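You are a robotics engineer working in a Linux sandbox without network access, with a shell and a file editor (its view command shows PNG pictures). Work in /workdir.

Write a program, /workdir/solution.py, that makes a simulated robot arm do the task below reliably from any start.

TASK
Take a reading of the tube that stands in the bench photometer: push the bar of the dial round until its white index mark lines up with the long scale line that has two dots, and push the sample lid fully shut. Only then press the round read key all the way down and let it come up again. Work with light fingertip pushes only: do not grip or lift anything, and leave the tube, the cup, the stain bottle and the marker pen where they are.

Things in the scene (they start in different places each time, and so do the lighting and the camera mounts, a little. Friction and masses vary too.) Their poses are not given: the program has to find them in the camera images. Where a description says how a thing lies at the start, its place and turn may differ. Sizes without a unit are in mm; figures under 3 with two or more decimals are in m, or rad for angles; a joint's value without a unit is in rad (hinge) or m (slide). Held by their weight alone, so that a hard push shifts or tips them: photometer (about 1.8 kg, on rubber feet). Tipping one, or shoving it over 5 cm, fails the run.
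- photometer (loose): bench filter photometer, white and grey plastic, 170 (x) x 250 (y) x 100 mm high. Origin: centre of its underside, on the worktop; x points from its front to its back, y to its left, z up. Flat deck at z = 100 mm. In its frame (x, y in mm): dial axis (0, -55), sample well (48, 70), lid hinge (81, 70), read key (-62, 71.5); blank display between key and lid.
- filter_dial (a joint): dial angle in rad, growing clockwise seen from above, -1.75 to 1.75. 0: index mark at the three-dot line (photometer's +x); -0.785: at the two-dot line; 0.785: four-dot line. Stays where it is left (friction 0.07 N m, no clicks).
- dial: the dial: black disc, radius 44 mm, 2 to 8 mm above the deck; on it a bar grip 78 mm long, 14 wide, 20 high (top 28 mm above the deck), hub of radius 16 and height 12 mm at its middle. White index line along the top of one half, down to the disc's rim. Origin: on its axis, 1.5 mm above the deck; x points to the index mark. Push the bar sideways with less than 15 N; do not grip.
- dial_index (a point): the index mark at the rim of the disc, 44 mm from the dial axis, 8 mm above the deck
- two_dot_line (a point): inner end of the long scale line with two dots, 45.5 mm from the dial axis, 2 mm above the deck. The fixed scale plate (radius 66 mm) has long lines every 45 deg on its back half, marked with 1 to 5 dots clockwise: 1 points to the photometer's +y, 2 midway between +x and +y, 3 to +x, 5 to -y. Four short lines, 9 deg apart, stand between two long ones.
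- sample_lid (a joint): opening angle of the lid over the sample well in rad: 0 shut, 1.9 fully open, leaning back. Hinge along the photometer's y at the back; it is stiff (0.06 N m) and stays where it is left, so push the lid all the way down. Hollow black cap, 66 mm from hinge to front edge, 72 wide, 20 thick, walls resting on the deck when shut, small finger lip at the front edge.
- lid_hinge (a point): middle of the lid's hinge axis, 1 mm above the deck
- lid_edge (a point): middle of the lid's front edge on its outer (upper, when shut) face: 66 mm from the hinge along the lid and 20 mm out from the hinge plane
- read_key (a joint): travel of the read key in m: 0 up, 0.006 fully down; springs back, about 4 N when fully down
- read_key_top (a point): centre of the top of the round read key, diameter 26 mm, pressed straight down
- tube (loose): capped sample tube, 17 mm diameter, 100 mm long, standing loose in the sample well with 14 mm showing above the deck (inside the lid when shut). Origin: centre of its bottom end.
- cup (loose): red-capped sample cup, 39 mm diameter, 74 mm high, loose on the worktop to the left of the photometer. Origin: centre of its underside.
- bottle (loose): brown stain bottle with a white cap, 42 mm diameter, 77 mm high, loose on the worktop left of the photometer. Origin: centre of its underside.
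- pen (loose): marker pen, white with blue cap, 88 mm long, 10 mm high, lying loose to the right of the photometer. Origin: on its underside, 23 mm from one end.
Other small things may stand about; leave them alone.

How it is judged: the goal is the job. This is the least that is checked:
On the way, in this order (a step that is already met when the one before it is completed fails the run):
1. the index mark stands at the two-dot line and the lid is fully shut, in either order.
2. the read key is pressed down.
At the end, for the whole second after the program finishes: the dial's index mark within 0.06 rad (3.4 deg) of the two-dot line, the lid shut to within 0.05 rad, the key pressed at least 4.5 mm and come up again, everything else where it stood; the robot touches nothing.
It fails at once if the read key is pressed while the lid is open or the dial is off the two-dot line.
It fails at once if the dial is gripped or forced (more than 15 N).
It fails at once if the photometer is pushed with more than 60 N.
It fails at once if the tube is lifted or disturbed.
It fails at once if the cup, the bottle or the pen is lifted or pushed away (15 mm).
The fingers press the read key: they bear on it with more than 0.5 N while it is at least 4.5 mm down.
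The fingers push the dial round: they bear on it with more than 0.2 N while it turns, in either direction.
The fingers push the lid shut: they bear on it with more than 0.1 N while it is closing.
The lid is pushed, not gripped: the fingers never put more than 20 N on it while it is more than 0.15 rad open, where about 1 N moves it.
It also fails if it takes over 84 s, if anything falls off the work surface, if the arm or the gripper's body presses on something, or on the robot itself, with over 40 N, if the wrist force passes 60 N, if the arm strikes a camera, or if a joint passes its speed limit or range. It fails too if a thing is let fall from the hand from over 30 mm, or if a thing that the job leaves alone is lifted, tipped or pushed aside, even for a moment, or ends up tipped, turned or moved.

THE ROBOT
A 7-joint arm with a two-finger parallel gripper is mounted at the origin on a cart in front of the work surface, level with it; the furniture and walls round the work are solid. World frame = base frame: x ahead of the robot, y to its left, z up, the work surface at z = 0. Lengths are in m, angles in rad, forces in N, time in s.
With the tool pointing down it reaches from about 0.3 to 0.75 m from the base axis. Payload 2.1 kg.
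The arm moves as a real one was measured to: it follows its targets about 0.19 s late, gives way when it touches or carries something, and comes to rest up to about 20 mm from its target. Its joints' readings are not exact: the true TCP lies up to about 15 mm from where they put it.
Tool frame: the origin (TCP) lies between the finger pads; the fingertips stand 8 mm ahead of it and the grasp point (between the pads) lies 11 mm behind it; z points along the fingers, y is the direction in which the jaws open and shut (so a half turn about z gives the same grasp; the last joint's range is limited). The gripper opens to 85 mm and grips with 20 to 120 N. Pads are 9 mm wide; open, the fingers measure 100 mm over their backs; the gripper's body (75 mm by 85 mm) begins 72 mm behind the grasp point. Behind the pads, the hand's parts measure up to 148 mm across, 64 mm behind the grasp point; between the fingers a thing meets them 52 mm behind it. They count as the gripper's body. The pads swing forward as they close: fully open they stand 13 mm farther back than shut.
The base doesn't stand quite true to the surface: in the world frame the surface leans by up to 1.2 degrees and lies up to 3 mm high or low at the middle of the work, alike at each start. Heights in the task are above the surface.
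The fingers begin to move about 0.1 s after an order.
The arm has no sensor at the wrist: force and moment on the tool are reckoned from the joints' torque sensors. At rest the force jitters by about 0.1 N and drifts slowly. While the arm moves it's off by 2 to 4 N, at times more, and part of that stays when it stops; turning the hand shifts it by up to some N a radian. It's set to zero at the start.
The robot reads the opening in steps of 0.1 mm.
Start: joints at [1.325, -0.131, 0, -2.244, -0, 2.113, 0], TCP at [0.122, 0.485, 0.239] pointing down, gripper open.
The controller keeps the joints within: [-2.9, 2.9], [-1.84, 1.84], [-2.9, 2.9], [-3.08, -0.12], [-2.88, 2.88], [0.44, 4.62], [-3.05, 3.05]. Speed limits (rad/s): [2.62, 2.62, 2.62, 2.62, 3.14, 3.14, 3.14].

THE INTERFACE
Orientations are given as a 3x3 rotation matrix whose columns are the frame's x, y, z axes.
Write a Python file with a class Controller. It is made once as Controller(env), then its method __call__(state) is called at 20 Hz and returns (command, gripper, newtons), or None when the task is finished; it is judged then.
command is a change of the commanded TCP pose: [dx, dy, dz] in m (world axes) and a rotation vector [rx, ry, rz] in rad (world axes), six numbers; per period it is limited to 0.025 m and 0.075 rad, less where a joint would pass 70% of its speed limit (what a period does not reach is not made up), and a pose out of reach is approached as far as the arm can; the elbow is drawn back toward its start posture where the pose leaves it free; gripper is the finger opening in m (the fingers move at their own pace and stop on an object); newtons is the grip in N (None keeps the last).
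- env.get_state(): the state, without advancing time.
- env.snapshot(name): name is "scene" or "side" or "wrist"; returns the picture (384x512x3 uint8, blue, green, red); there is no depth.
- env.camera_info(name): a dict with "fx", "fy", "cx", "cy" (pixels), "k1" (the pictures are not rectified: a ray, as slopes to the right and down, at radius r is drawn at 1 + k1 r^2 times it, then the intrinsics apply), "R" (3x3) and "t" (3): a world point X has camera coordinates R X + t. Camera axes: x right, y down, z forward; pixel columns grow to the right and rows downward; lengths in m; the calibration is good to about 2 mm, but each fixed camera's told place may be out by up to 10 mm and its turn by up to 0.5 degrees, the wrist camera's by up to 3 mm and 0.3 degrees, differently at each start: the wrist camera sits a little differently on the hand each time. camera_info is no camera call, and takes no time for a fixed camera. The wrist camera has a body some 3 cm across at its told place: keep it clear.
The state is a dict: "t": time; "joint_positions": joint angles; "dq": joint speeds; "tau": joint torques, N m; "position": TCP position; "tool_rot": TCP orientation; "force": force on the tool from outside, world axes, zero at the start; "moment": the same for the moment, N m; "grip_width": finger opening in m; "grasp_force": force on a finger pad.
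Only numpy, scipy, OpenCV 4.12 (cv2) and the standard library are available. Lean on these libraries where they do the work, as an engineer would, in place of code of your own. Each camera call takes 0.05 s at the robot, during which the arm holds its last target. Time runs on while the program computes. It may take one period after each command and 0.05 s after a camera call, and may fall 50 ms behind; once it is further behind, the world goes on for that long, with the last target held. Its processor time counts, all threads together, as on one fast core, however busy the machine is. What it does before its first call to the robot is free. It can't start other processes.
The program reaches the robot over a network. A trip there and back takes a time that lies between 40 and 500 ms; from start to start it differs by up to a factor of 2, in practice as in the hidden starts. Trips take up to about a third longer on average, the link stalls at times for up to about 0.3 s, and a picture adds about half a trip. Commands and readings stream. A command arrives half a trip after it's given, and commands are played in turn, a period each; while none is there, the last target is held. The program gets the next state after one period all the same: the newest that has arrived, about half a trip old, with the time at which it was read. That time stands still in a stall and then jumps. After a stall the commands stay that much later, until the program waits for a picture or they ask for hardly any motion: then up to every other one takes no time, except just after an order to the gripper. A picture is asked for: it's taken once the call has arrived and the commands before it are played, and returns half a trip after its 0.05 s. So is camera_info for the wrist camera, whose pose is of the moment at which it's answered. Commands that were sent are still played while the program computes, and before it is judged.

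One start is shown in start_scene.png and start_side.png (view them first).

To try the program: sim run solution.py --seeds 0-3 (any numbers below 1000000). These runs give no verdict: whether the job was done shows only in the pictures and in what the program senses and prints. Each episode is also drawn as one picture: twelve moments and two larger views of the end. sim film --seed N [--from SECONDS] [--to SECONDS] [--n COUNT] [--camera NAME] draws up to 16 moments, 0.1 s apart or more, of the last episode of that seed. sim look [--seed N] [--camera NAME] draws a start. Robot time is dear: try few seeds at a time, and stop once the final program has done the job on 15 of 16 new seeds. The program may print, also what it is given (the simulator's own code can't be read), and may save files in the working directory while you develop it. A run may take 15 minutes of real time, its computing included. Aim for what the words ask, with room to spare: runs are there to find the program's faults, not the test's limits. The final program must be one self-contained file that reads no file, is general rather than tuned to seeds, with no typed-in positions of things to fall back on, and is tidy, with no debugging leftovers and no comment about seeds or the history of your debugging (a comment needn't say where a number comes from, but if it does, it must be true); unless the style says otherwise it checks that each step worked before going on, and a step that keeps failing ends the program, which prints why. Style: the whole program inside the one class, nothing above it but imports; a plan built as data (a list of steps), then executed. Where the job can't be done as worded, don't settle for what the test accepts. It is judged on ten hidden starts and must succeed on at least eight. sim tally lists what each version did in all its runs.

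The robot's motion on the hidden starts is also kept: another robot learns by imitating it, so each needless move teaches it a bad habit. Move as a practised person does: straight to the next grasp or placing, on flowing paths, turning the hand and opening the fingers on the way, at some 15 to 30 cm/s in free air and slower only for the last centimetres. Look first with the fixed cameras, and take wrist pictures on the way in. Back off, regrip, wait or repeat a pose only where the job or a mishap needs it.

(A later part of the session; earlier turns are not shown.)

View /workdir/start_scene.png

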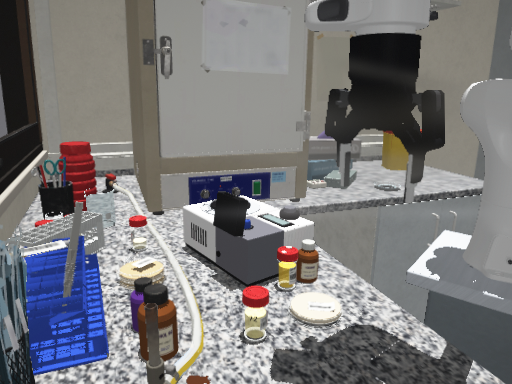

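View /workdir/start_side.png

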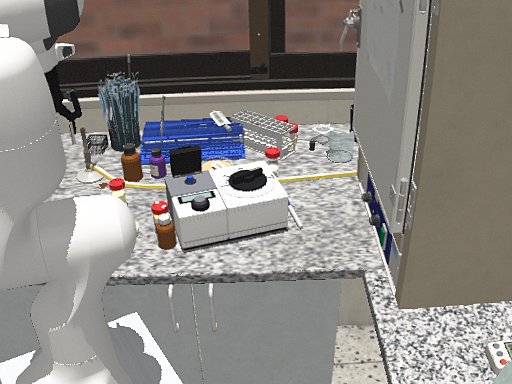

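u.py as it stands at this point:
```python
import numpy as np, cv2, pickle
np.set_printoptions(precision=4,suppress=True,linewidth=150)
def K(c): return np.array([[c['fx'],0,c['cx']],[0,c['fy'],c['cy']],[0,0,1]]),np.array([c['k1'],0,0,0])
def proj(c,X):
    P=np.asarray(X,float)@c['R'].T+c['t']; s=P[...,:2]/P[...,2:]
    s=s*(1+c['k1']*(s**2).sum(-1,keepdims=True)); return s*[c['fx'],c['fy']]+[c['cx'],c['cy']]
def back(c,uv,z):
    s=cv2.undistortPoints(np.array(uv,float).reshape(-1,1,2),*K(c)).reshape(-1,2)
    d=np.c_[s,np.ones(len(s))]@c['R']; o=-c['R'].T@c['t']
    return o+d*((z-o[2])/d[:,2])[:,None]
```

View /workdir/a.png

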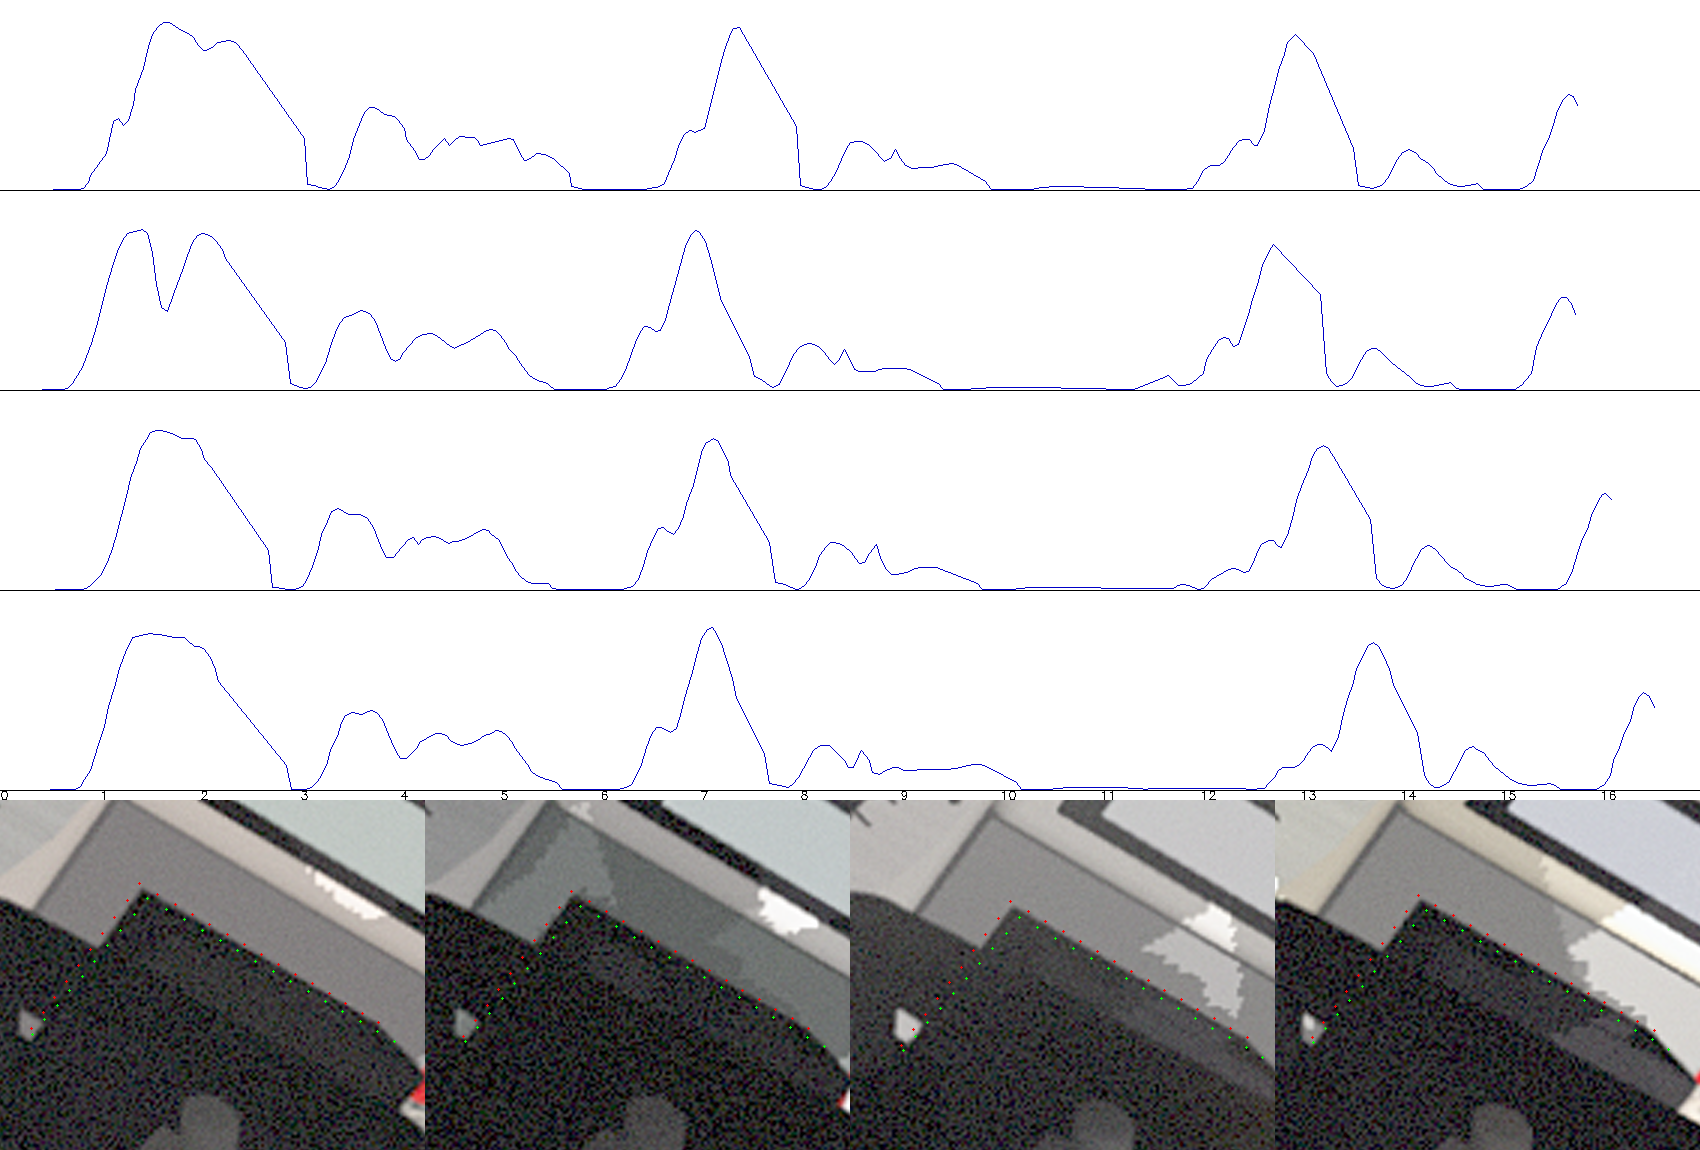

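```bash
cd /workdir; cat > lid.py <<'E'
from u import *
import sys
from scipy.ndimage import map_coordinates
def lid(P):
    out=[]
    for im,c,tip,b,a,R,p,be in P[2:-2]:
        eye=R.T@(-c['R'].T@c['t']-p);g=im.mean(2);ss=np.arange(.030,.063,.001);ys=np.arange(.028,.042,.0001)
        S=lambda X:map_coordinates(g,np.moveaxis(proj(c,X@R.T+p),-1,0)[::-1],order=1)
        pr=S(np.array([[(.081-s,y,.001) for y in ys] for s in ss]));pr=cv2.GaussianBlur(pr,(0,0),4,sigmaY=1.5);d=-np.diff(pr,axis=1);e=ys[d.argmax(1)];ok=d.max(1)>.5*np.median(d.max(1))
        from scipy.stats import theilslopes
        k,i=theilslopes(e[ok],ss[ok])[:2]
        out.append((round(float(k/((.034-eye[1])/eye[2])),3),round(float(np.median(e))*1e3,1)))
    return out
if __name__=='__main__':
    for k in sys.argv[1:]: print(k,lid(pickle.load(open(f'd/r{k}.pkl','rb'))[1]))
E
python3 lid.py 6 7 8 9 10 11 12 13; cat solution.py
```

```text
6 [(-0.027, 34.6), (0.0, 34.5), (0.0, 34.6)]
7 [(-0.032, 35.2), (0.171, 35.1), (0.341, 34.1)]
8 [(-0.081, 35.0), (-0.166, 36.4), (-0.04, 34.9)]
9 [(-0.235, 34.8), (-0.032, 34.4), (-0.095, 34.4)]
10 [(-0.028, 35.0), (-0.006, 35.2)]
11 [(-0.027, 34.7), (0.089, 34.3)]
12 [(-0.076, 35.2), (-0.066, 35.2)]
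13 [(0.0, 34.9), (0.0, 35.0)]
import cv2
import numpy as np
from scipy.interpolate import CubicHermiteSpline
from scipy.ndimage import gaussian_filter1d, map_coordinates, minimum_filter1d
from scipy.optimize import least_squares
from scipy.spatial.transform import Rotation


class Controller:
    """Takes a photometer reading with the shut fingers: lid, dial, read key.

    Places are fingertip places in the deck frame: the photometer's axes with
    the origin lifted to its deck. Lengths are in m. A bearing is the direction
    of the index mark, anticlockwise from the photometer's +x.
    """

    PERIOD = 0.05
    TRIES = 3

    # The photometer.
    DECK_HEIGHT = 0.100
    DIAL_AXIS = np.array([0.0, -0.055, 0.0])
    DIAL_RADIUS = 0.044
    DIAL_FRICTION = 0.07                  # N m
    BAR_TOP = 0.028
    BAR_HALF_WIDTH = 0.007
    TWO_DOT_BEARING = np.pi / 4
    HINGE = np.array([0.081, 0.070, 0.001])
    LID_THICKNESS = 0.020
    KEY_TOP = np.array([-0.062, 0.0715, 0.0205])
    KEY_TRAVEL = 0.006
    KEY_RADIUS = 0.013
    KEY_RIM_HEIGHT = 0.0173
    COLLAR_RADIUS = 0.0205
    DISPLAY_CENTRE = np.array([-0.024, 0.0715, 0.0005])
    DISPLAY_GLASS = (0.0101, 0.0332)      # half sizes
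    DISPLAY_FRAME = (0.0149, 0.0418)

    # The shut hand.
    GRIP_FORCE = 20.0
    TIP_AHEAD = 0.008
    TIP_HALF_SIZE = np.array([0.0045, 0.0075])
    HAND_OUTLINE = np.array([             # in the wrist picture, with a margin
        (0, 358), (125, 280), (160, 260), (206, 258), (214, 232), (223, 232),
        (225, 218), (262, 218), (264, 232), (273, 232), (279, 258), (325, 262),
        (365, 280), (474, 345), (474, 384), (0, 384)], np.int32)
    PAD_OUTLINES = [                      # in the wrist picture, with the camera where told
        [(229, 224), (238, 224), (234, 258), (226, 257), (220, 255)],
        [(243, 224), (251, 224), (252, 255), (246, 256), (240, 259)]]
    PAD_SURROUND = [(229, 225), (251, 225), (252, 238), (260, 238), (261, 263), (238, 263),
                    (238, 259), (226, 259), (226, 263), (211, 263), (215, 238), (225, 238)]
    PAD_DEPTH = 0.145                     # from the wrist camera
    PICTURE_AGE = 0.09                    # how much older a picture is than the state after it

    # The arm: link (a, d, alpha) rows, and its give and friction as identified from its motion.
    LINKS = [(0, 0.333, 0), (0, 0, -90), (0, 0.316, 90), (0.0825, 0, 90),
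             (-0.0825, 0.384, -90), (0, 0, 90), (0.088, 0.107, 90)]
    JOINT_STIFFNESS = np.diag([44.0, 33, 55, 27, 38, 27, 11])
    FLANGE_STIFFNESS = np.diag([400.0, 400, 400, 15, 15, 15])
    JOINT_FRICTION = np.array([1.0, 1.3, 0.7, 1.0, 0.85, 0.9, 0.6])
    ELBOW_RETURN = 0.036                  # share per period

    # The motion.
    TRAVEL_SPEED = 0.28
    ACCELERATION = 0.6
    HOVER_HEIGHT = 0.055
    TOUCH_SPEED = 0.035
    REACTION_TIME = 0.24                  # from a reading to the arm's answer to it
    BUMP_FORCE = 11.0
    VIEWPOINT = np.array([0.120, 0.080, 0.125])
    LID_LEVER = 0.048                     # from the hinge to the fingertip
    DIAL_LEVER = 0.029                    # from the dial axis to the fingertip
    DIAL_GAP = 0.012                      # between finger and bar on the way down
    DIAL_PUSH_HEIGHT = 0.019
    DIAL_HAND_YAW = 0.55                  # the camera looks along the set bar
    DIAL_LAST_STRETCH = 0.14              # rad, pushed under the camera's eye
    DIAL_AIM = 0.025                      # rad, close enough to stop pushing
    DIAL_ACCEPT = 0.040                   # rad, close enough to take the reading

    def __init__(self, env):
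        self.env = env
        self.side_templates = self.deck_templates(np.radians(np.arange(0, 360, 5)), 0.004)
        self.clear_view = np.ones((384, 512), np.uint8)
        cv2.fillPoly(self.clear_view, [self.HAND_OUTLINE], 0)
        # The hand is black but for its pads and the gaps in it, which could pass for the index line.
        self.index_view = self.clear_view.copy()
        self.index_view[:256] = 1
        self.index_view[226:256, 233:252] = 0

        self.state = env.get_state()
        self.fresh = True                     # False while the link stalls
        self.readings = [(self.state["t"], self.tip(self.state))]
        self.wrist = self.camera_on_hand()
        self.mount_error = None
        self.deck_rot = self.deck_pos = self.bearing = None

        self.goal = self.tip(self.state)      # where the fingertip should be
        self.trail = [self.goal]              # the last goals
        self.trim = np.zeros(3)               # learnt offset against the arm's sag
        self.slip = np.zeros(7)               # which way each joint's friction is taken up
        self.push = np.zeros(3)               # force that the fingertip should exert
        self.sent_pos = self.state["position"].copy()
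        self.sent_rot = self.state["tool_rot"].copy()
        self.yaw = np.arctan2(self.sent_rot[1, 0], self.sent_rot[0, 0])
        self.last_pose = np.r_[self.goal, 0, 0, self.yaw]

        # Each step: its name, its action, the step to go on with if it fails.
        self.plan = [
            ("find the photometer", self.find_photometer, "find the photometer"),
            ("look it over", self.look_over, "look it over"),
            ("shut the lid", self.shut_lid, "look it over"),
            ("set the dial", self.set_dial, "set the dial"),
            ("check the dial", self.check_dial, "set the dial"),
            ("press the key", self.press_key, "check the dial"),
            ("let the key up", self.release_key, "let the key up"),
        ]
        self.commands = self.execute()

    def __call__(self, state):
        self.fresh = state["t"] > self.state["t"]
        self.state = state
        if self.fresh:
            self.readings = self.readings[-3:] + [(state["t"], self.tip(state))]
        command = next(self.commands, None)
        return None if command is None else (command, 0.0, self.GRIP_FORCE)

    def execute(self):
        """Runs the plan. A step raises RuntimeError when its check fails."""
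        names = [name for name, _, _ in self.plan]
        failures = dict.fromkeys(names, 0)
        index = 0
        while index < len(self.plan):
            name, action, resume = self.plan[index]
            try:
                yield from action()
                index += 1
            except RuntimeError as fault:
                failures[name] += 1
                print(f"Could not {name}: {fault}.")
                yield from self.rise_clear()
                if failures[name] == self.TRIES:
                    print(f"Giving up: '{name}' failed {self.TRIES} times.")
                    return
                index = names.index(resume)
        print("Reading taken.")

    # ------------------------------------------------------------------ steps

    def find_photometer(self):
        picture = self.env.snapshot("side")
        self.match_deck(picture, self.env.camera_info("side"), self.side_templates,
                        centre=np.array([0.35, 0.2]), reach=0.55, step=0.004)
        yield self.command()

    def look_over(self):
        yield from self.move([(self.VIEWPOINT, self.TRAVEL_SPEED)], hand_yaw=0.0)
        picture, rot, tip = self.wrist_picture()
        self.mount_error = self.find_mount_error(picture)
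        camera = self.wrist_camera(rot, tip)
        yaws = self.deck_yaw() + np.radians(np.arange(-9, 10, 3))
        self.match_deck(picture, camera, self.deck_templates(yaws, 0.002),
                        centre=self.deck_pos[:2], reach=0.22, step=0.002, valid=self.clear_view)
        self.fit_deck(picture, camera, rough=True)
        self.bearing = self.read_bearing(picture, camera)
        if self.bearing is None:
            raise RuntimeError("the dial's index line is not to be seen")

    def shut_lid(self):
        """Comes down behind the open lid, follows its arc and presses it home."""
        path = [(self.HINGE + (0.062, 0, 0.085), 0.18), (self.HINGE + (0.062, 0, 0.046), 0.15)]
        path += [(self.lid_contact(angle), 0.10) for angle in np.linspace(1.6, 0.15, 12)]
        rest_force = self.state["force"]
        yield from self.move(path, end_speed=self.TOUCH_SPEED, trim=(0, 0, 0))
        shut = self.lid_contact(0.0)
        miss = (yield from self.press(shut, 7.5, rest_force)) - shut
        if abs(miss[2]) > 0.008:
            raise RuntimeError(f"it stopped {1e3 * miss[2]:.0f} mm from shut")

    def set_dial(self):
        """Comes down beside the bar's index end and pushes it round to the line."""
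        way = np.sign(self.TWO_DOT_BEARING - self.bearing)
        above = self.at_height(self.bar_contact(self.bearing, way, gap=self.DIAL_GAP), self.HOVER_HEIGHT)
        yield from self.hop(above, self.DIAL_HAND_YAW)
        self.observe()
        to_go = way * (self.TWO_DOT_BEARING - self.bearing)
        if abs(to_go) < self.DIAL_AIM:
            return
        if to_go < 0:
            raise RuntimeError("the finger is on the wrong side of the bar")

        beside = self.bar_contact(self.bearing, way, gap=self.DIAL_GAP)
        pause = self.TWO_DOT_BEARING - way * self.DIAL_LAST_STRETCH
        sweep = np.linspace(self.bearing, pause, 14) if to_go > self.DIAL_LAST_STRETCH else [pause]
        path = [(self.at_height(beside, 0.040), 0.10), (beside, 0.07)]
        path += [(self.bar_contact(bearing, way), 0.05) for bearing in sweep]
        yield from self.move(path, rounding=0.003, push=lambda place: self.bar_push(place, way))
        yield from self.hold(4, trim=(0, 0, 0))

        for _ in range(6):
            last_bearing = self.bearing
            tip, seen = self.observe()
            if not seen:
                raise RuntimeError("the index line is hidden")
            to_go = way * (self.TWO_DOT_BEARING - self.bearing)
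            if to_go < self.DIAL_AIM:
                break
            yield from self.nudge(tip, way, touching=way * (self.bearing - last_bearing) > 0.03)
        yield from self.leave_bar(way)
        if abs(to_go) > self.DIAL_ACCEPT:
            raise RuntimeError(f"the index mark is {abs(to_go):.3f} rad off the line")

    def check_dial(self):
        """Looks at the untouched dial from above the key."""
        yield from self.hop(self.at_height(self.KEY_TOP, 0.050), self.DIAL_HAND_YAW)
        _, seen = self.observe()
        if not seen:
            raise RuntimeError("the index line is hidden")
        error = abs(self.TWO_DOT_BEARING - self.bearing)
        if error > self.DIAL_ACCEPT:
            raise RuntimeError(f"the index mark is {error:.3f} rad off the line")

    def press_key(self):
        bottom = self.KEY_TOP - (0, 0, self.KEY_TRAVEL)
        rest_force = self.state["force"]
        yield from self.move([(self.KEY_TOP + (0, 0, 0.008), 0.08)], end_speed=self.TOUCH_SPEED)
        miss = (yield from self.press(bottom, 9.0, rest_force)) - bottom
        if abs(miss[2]) > 0.006 or np.hypot(*miss[:2]) > 0.008:
            raise RuntimeError(f"the finger stopped {np.round(1e3 * miss)} mm from the key's bottom stop")

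    def release_key(self):
        yield from self.move([(self.at_height(self.KEY_TOP, 0.085), 0.20)], guarded=False)
        yield from self.hold(3)
        picture, rot, tip = self.wrist_picture()
        camera = self.wrist_camera(rot, tip)
        self.fit_deck(picture, camera)
        if self.read_key_height(picture, camera) < self.KEY_RIM_HEIGHT - self.KEY_TRAVEL / 2:
            raise RuntimeError("the key has not come up again")

    # --------------------------------------------------------------- geometry

    @staticmethod
    def at_height(place, height):
        return np.array([place[0], place[1], height])

    @staticmethod
    def direction(angle):
        return np.stack([np.cos(angle), np.sin(angle), np.zeros_like(angle)], axis=-1)

    def tip(self, state):
        return state["position"] + self.TIP_AHEAD * state["tool_rot"][:, 2]

    def velocity(self):
        (then, start), (now, end) = self.readings[0], self.readings[-1]
        return (end - start) / max(now - then, self.PERIOD)

    def deck_yaw(self):
        return np.arctan2(self.deck_rot[1, 0], self.deck_rot[0, 0])

    def to_world(self, place):
        return place @ self.deck_rot.T + self.deck_pos

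    def to_deck(self, point):
        return self.deck_rot.T @ (point - self.deck_pos)

    def lid_contact(self, angle):
        """Fingertip place whose front edge lies on the lid's outer face."""
        along = np.array([-np.cos(angle), 0, np.sin(angle)])
        out = np.array([np.sin(angle), 0, np.cos(angle)])
        return (self.HINGE + self.LID_LEVER * along + self.LID_THICKNESS * out
                + (self.TIP_HALF_SIZE[0], 0, 0))

    def bar_normal(self, bearing, way):
        return way * self.direction(bearing + np.pi / 2)

    def bar_course(self, bearing, way):
        """The direction in which the touched spot of the bar moves."""
        return self.bar_normal(bearing - way * np.arctan2(self.BAR_HALF_WIDTH, self.DIAL_LEVER), way)

    def bar_push(self, place, way):
        """The force that turns the dial, faded in as the fingertip closes on the bar."""
        offset = place - self.DIAL_AXIS
        standoff = self.BAR_HALF_WIDTH + self.TIP_HALF_SIZE[1]
        bearing = np.arctan2(offset[1], offset[0]) + way * np.arctan2(standoff, self.DIAL_LEVER)
        share = np.clip(1 + way * (bearing - self.bearing) / 0.12, 0, 1)
        return share * self.DIAL_FRICTION / self.DIAL_LEVER * self.bar_course(bearing, way)

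    def bar_contact(self, bearing, way, gap=0.0):
        """Fingertip place against the bar, for turning it this way (+1 anticlockwise)."""
        skew = bearing - self.DIAL_HAND_YAW
        standoff = self.BAR_HALF_WIDTH + gap + np.hypot(*self.TIP_HALF_SIZE * (np.sin(skew), np.cos(skew)))
        place = (self.DIAL_AXIS + self.DIAL_LEVER * self.direction(bearing)
                 - standoff * self.bar_normal(bearing, way))
        return self.at_height(place, self.DIAL_PUSH_HEIGHT)

    # ----------------------------------------------------------------- motion

    def jacobians(self, state):
        """The arm's Jacobians at the flange and at the fingertip."""
        rot, origin, axes, origins = np.eye(3), np.zeros(3), [], []
        for (a, d, alpha), angle in zip(self.LINKS, state["joint_positions"]):
            link = Rotation.from_euler("XZ", (np.radians(alpha), angle)).as_matrix()
            origin = origin + rot @ ((a, 0, 0) + d * link[:, 2])
            rot = rot @ link
            axes.append(rot[:, 2])
            origins.append(origin)
        return [np.hstack([np.cross(axes, point - np.array(origins)), axes]).T
                for point in (origin, self.tip(state))]
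< truncated lines 316-416 >
...istance > 1e-4:
                self.goal = self.goal + to_stop * min(1.0, self.TOUCH_SPEED * self.PERIOD / distance)
            elif self.fresh:
                load += np.clip(2.5 * (force - felt), 6, 14) * self.PERIOD
            self.push = -load * up
            yield self.command(trim=(0, 0, 0))
        self.trail = []
        return self.to_deck(self.tip(self.state))

    def nudge(self, start, way, touching):
        """Creeps on until the bar is at the line; `start` is the fingertip when last seen."""
        def gap(tip, bearing):
            return (self.bar_contact(bearing, way) - self.to_deck(tip)) @ self.bar_normal(bearing, way)

        touch = gap(start, self.bearing) if touching else min(gap(start, self.bearing), 0.001)
        # Falling short is quickly mended, overshooting is not.
        aim = self.TWO_DOT_BEARING + 0.06 * (self.bearing - self.TWO_DOT_BEARING)
        normal = self.deck_rot @ self.bar_normal(aim, way)
        for _ in range(100):
            left = gap(self.tip(self.state), aim) - touch
            left -= self.REACTION_TIME * max(self.velocity() @ normal, 0)
            if left < 0:
                break
            forward = self.deck_rot @ self.bar_course(aim - way * left / self.DIAL_LEVER, way)
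            if self.fresh:
                self.goal = self.goal + np.clip(1.6 * left, 0.0035, 0.014) * self.PERIOD * forward
            yield self.command(trim=(0, 0, 0))
        # Easing off stops the bar where it is.
        self.goal = self.goal - 0.002 * normal
        self.last_pose[:3] = self.goal
        yield from self.hold(2, trim=(0, 0, 0))

    def leave_bar(self, way):
        """Takes the load off the bar, so that the finger cannot spring on as it rises."""
        clear = self.to_deck(self.tip(self.state)) - 0.008 * self.bar_normal(self.bearing, way)
        yield from self.move([(clear + (0, 0, 0.004), 0.10)], end_speed=0.05, guarded=False, trim=(0, 0, 0))
        self.trail = []

    def rise_clear(self):
        """After a fault: drops any load and lifts the fingertip clear of the deck."""
        if self.deck_pos is None:
            yield from self.hold(5)
            return
        self.goal, self.trail = self.tip(self.state), []
        here = self.to_deck(self.goal)
        height = max(here[2], self.HOVER_HEIGHT if here[1] < 0.01 or here[0] < 0 else 0.095)
        yield from self.move([(self.at_height(here, height), 0.12)], guarded=False)
        yield from self.hold(5)

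    # ----------------------------------------------------------------- vision

    def camera_on_hand(self):
        """The wrist camera's calibration with R and t taken from the tool frame."""
        camera = dict(self.env.camera_info("wrist"))
        camera["t"] = camera["R"] @ self.state["position"] + camera["t"]
        camera["R"] = camera["R"] @ self.state["tool_rot"]
        return camera

    def wrist_picture(self):
        """A picture, with the tool's rotation and the fingertip as they were when it was taken."""
        before = self.state
        picture = self.env.snapshot("wrist")
        self.state = after = self.env.get_state()
        self.readings = [(after["t"], self.tip(after))]
        self.trail += [self.goal] * 4
        twists = [self.jacobians(state)[1] @ state["dq"] for state in (before, after)]
        turned = Rotation.from_matrix(before["tool_rot"] @ after["tool_rot"].T).as_rotvec()
        span = max(after["t"] - before["t"], self.PICTURE_AGE)
        poses = [np.r_[self.tip(before), turned], np.r_[self.tip(after), 0, 0, 0]]
        pose = CubicHermiteSpline([-span, 0], poses, twists)(-self.PICTURE_AGE)
        return picture, Rotation.from_rotvec(pose[3:]).as_matrix() @ after["tool_rot"], pose[:3]

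    def wrist_camera(self, rot, tip):
        """The wrist camera in the world for this pose of the hand."""
        camera = dict(self.wrist, R=self.wrist["R"] @ rot.T)
        camera["t"] = self.wrist["t"] + self.mount_error - camera["R"] @ (tip - self.TIP_AHEAD * rot[:, 2])
        return camera

    def find_mount_error(self, picture):
        """How far the wrist camera sits off its told place, judged by where the pads show."""
        pads, surround = np.zeros((2, *picture.shape[:2]), np.float32)
        cv2.fillPoly(pads, np.array(self.PAD_OUTLINES, np.int32), 1)
        cv2.fillPoly(surround, [np.array(self.PAD_SURROUND, np.int32)], 1)
        left, top, width, height = cv2.boundingRect(np.array(self.PAD_SURROUND, np.int32))
        box, reach = np.s_[top:top + height, left:left + width], 10
        window = picture[top - reach:top + height + reach, left - reach:left + width + reach]
        scores = cv2.matchTemplate(np.sqrt(window.mean(axis=2, dtype=np.float32)), pads[box],
                                   cv2.TM_CCOEFF_NORMED, mask=surround[box])
        _, likeness, _, spot = cv2.minMaxLoc(np.nan_to_num(scores, posinf=0))
        if likeness < 0.6:
            raise RuntimeError("the shut fingers do not show in the wrist picture")
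        return np.r_[np.subtract(spot, reach) * self.PAD_DEPTH / self.wrist["fx"], 0]

    def observe(self):
        """Updates the deck and the bearing; returns the fingertip and whether the index showed."""
        picture, rot, tip = self.wrist_picture()
        camera = self.wrist_camera(rot, tip)
        self.fit_deck(picture, camera)
        bearing = self.read_bearing(picture, camera)
        if bearing is not None:
            self.bearing = bearing
        return tip, bearing is not None

    @staticmethod
    def project(camera, points):
        seen = points @ camera["R"].T + camera["t"]
        slopes = seen[..., :2] / seen[..., 2:]
        slopes = slopes * (1 + camera["k1"] * np.minimum((slopes ** 2).sum(-1, keepdims=True), 2.0))
        return slopes * (camera["fx"], camera["fy"]) + (camera["cx"], camera["cy"])

    @staticmethod
    def sample(image, pixels, order=1):
        return map_coordinates(image, [pixels[..., 1], pixels[..., 0]], order=order)

    def deck_templates(self, yaws, step):
        """Zero-mean, unit-length top views of the deck, as (yaw, image) pairs."""
        half = round(0.152 / step)
        grid = np.arange(-half, half + 1) * step
        east, north = np.meshgrid(grid, grid)
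        templates = []
        for yaw in yaws:
            x, y = east * np.cos(yaw) + north * np.sin(yaw), north * np.cos(yaw) - east * np.sin(yaw)
            shade = np.where((x > 0) & (y > 0.018), 0.6, 1.0)
            shade[np.hypot(x - self.DIAL_AXIS[0], y - self.DIAL_AXIS[1]) < self.DIAL_RADIUS] = 0
            shade[np.hypot(x - self.KEY_TOP[0], y - self.KEY_TOP[1]) < self.COLLAR_RADIUS] = 0.1
            for (half_x, half_y), value in ((self.DISPLAY_FRAME, 0.1), (self.DISPLAY_GLASS, 0.9)):
                shade[(abs(x - self.DISPLAY_CENTRE[0]) < half_x)
                      & (abs(y - self.DISPLAY_CENTRE[1]) < half_y)] = value
            inside = (abs(x) < 0.083) & (abs(y) < 0.123)
            shade = (shade - shade[inside].mean()) * inside
            templates.append((yaw, (shade / np.linalg.norm(shade)).astype(np.float32), inside))
        return templates

    def match_deck(self, picture, camera, templates, centre, reach, step, valid=None):
        """Rough deck pose: the best template match in the picture's view from above."""
        grid = np.arange(-reach, reach, step)
        x, y = np.meshgrid(centre[0] + grid, centre[1] + grid)
        pixels = self.project(camera, np.dstack([x, y, np.full_like(x, self.DECK_HEIGHT + 0.004)]))
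        shown = self.sample(np.ones(picture.shape[:2]) if valid is None else valid, pixels, 0) > 0
        view = self.sample(np.sqrt(picture.mean(axis=2)), pixels)
        view = np.where(shown, view, view[shown].mean()).astype(np.float32)
        peaks = [cv2.minMaxLoc(cv2.matchTemplate(view, image, cv2.TM_CCORR)) for _, image, _ in templates]
        best = int(np.argmax([peak[1] for peak in peaks]))
        (yaw, image, inside), (column, row) = templates[best], peaks[best][3]
        size = len(image)
        likeness = np.corrcoef(view[row:row + size, column:column + size][inside], image[inside])[0, 1]
        if not likeness > 0.45:
            raise RuntimeError("nothing in the picture looks like its deck")
        middle = (row + size // 2, column + size // 2)
        self.deck_pos = np.array([x[middle], y[middle], self.DECK_HEIGHT])
        self.deck_rot = Rotation.from_euler("z", yaw).as_matrix()

    def deck_edges(self, eye):
        """Points on the deck's black outlines as seen from `eye`, with dark-to-light normals."""
        normals = self.direction(np.linspace(0, 2 * np.pi, 64, endpoint=False))
        rim = self.DIAL_AXIS + 0.0438 * normals
        rim[:, 2] = np.where(((eye - rim) * normals).sum(1) > 0, 0.002, 0.008)
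        edges = [(rim, normals)]

        collar = self.at_height(self.KEY_TOP, 0) + self.COLLAR_RADIUS * normals[::2]
        near = ((eye - collar) * normals[::2]).sum(1) > -0.2 * eye[2]
        edges.append((collar[near], normals[::2][near]))

        for half, outward in ((self.DISPLAY_GLASS, -1), (self.DISPLAY_FRAME, 1)):
            for axis, count in ((0, 12), (1, 5)):
                normal, tangent = np.eye(3)[axis], np.eye(3)[1 - axis]
                run = np.linspace(-0.8, 0.8, count)[:, None] * half[1 - axis] * tangent
                for side in (-normal, normal):
                    edges.append((self.DISPLAY_CENTRE + half[axis] * side + run,
                                  np.tile(outward * side, (count, 1))))

        for bearing in np.radians([-90, -45, 0, 45, 90]):
            line = self.DIAL_AXIS + (0, 0, 0.002) + np.outer([0.052, 0.054, 0.056], self.direction(bearing))
            for side in (-1, 1):
                normal = side * self.direction(bearing + np.pi / 2)
                edges.append((line + 0.0007 * normal, np.tile(normal, (3, 1))))
        return np.vstack([points for points, _ in edges]), np.vstack([normal for _, normal in edges])

    def fit_deck(self, picture, camera, rough=False):
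        """Refines the deck pose by fitting its outlines to the edges in a wrist picture."""
        grey = cv2.GaussianBlur(picture.mean(axis=2), (0, 0), 0.7)
        points, normals = self.deck_edges(self.to_deck(-camera["R"].T @ camera["t"]))
        spread = np.array([0.02, 0.02, 0.05, 0.02, 0.02, 0.02] if rough else [0.006] * 3 + [0.004] * 3)

        def posed(change):
            turn = Rotation.from_rotvec(change[:3] * spread[:3]).as_matrix()
            return turn @ self.deck_rot, self.deck_pos + change[3:] * spread[3:]

        def drawn(change, places):
            rot, pos = posed(change)
            return self.project(camera, places @ rot.T + pos)

        change = np.zeros(6)
        for reach in (10, 5, 2):
            pixels = drawn(change, points)
            tangent = drawn(change, points + 1e-4 * np.cross(normals, (0, 0, 1))) - pixels
            across = tangent[:, ::-1] * (1, -1) / np.linalg.norm(tangent, axis=1, keepdims=True)
            across *= np.sign(((drawn(change, points + 1e-4 * normals) - pixels) * across).sum(1))[:, None]
            offsets = np.arange(-reach - 1, reach + 1.01, 0.25)
            probes = pixels[:, None] + offsets[:, None] * across[:, None]
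            profile = self.sample(grey, probes)
            rise = profile[:, 8:] - profile[:, :-8]
            # Weighing by darkness prefers black outlines to the edges of shadows.
            darkness = 1 / (minimum_filter1d(profile, 9, axis=1)[:, :-8] + 30)
            best = (rise * (darkness if reach > 2 else 1)).argmax(axis=1)
            shown = self.sample(self.clear_view, probes, 0).all(axis=1)
            found = shown & (rise.max(axis=1) > 12) & (best > 0) & (best < rise.shape[1] - 1)
            if found.sum() < 30:
                raise RuntimeError("too little of the deck shows in the wrist picture")
            edge = probes[np.arange(len(best)), best + 4][found]

            def misfit(trial):
                return np.r_[((drawn(trial, points[found]) - edge) * across[found]).sum(1), 0.5 * trial]

            fit = least_squares(misfit, change, loss="cauchy" if reach < 10 else "soft_l1",
                                f_scale=0.25 * reach, max_nfev=12)
            change = fit.x
        if (np.abs(fit.fun[:-6]) < 1.0).sum() < 0.6 * shown.sum():
            raise RuntimeError("the deck's outlines do not fit the wrist picture")
        self.deck_rot, self.deck_pos = posed(change)

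    def read_key_height(self, picture, camera):
        """Height of the key's rim, from where its far edge stands against the black collar."""
        shade = np.log(cv2.GaussianBlur(picture.mean(axis=2), (0, 0), 0.6) + 15)
        sight = self.KEY_TOP - self.to_deck(-camera["R"].T @ camera["t"])
        normals = self.direction(np.arctan2(sight[1], sight[0]) + np.linspace(-1, 1, 25))
        heights = np.arange(0.008, 0.026, 0.0005)
        centres = np.array([self.at_height(self.KEY_TOP, height) for height in heights])[:, None]
        inside, outside = (
            self.sample(shade, self.project(camera, self.to_world(centres + radius * normals)))
            for radius in (self.KEY_RADIUS - 0.001, self.KEY_RADIUS + 0.001))
        return heights[np.median(inside - outside, axis=1).argmax()]

    def read_bearing(self, picture, camera):
        """Bearing of the white line on the bar, or None if too little of it shows."""
        grey = picture.mean(axis=2)
        radii = np.arange(0.010, 0.0355, 0.0005)

        def strip(bearings, offsets):
            """Brightness on top of the bar by bearing, radius and offset; NaN where hidden."""
            places = (self.at_height(self.DIAL_AXIS, self.BAR_TOP)
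                      + self.direction(bearings)[:, None, None] * radii[:, None, None]
                      + self.direction(bearings + np.pi / 2)[:, None, None] * offsets[:, None])
            pixels = self.project(camera, self.to_world(places))
            return np.where(self.sample(self.index_view, pixels, 0), self.sample(grey, pixels), np.nan)

        bearings = np.arange(-1.85, 1.85, 0.025)
        right, middle, left = np.moveaxis(strip(bearings, np.array([-0.0035, 0, 0.0035])), 2, 0)
        ridge = np.nan_to_num(middle - np.maximum(left, right)).clip(0)
        bearing = bearings[ridge.sum(axis=1).argmax()]

        offsets = np.linspace(-0.0034, 0.0034, 35)
        cuts = strip(np.array([bearing]), offsets)[0]
        floor, peak = np.maximum(cuts[:, 0], cuts[:, -1]), cuts.max(axis=1)
        good = minimum_filter1d(peak > 1.3 * floor + 12, 3)
        if good.sum() < 20:
            return None
        weights = (cuts - (0.7 * floor + 0.3 * peak)[:, None])[good].clip(0)
        centres = weights @ offsets / weights.sum(axis=1)
        # The line's own direction counts; the dial's axis only steadies a short piece of it.
        slope, _ = np.polyfit(np.r_[radii[good], 0], np.r_[centres, 0], 1, w=np.r_[np.ones(good.sum()), 0.5])
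        return bearing + np.arctan(slope)
```

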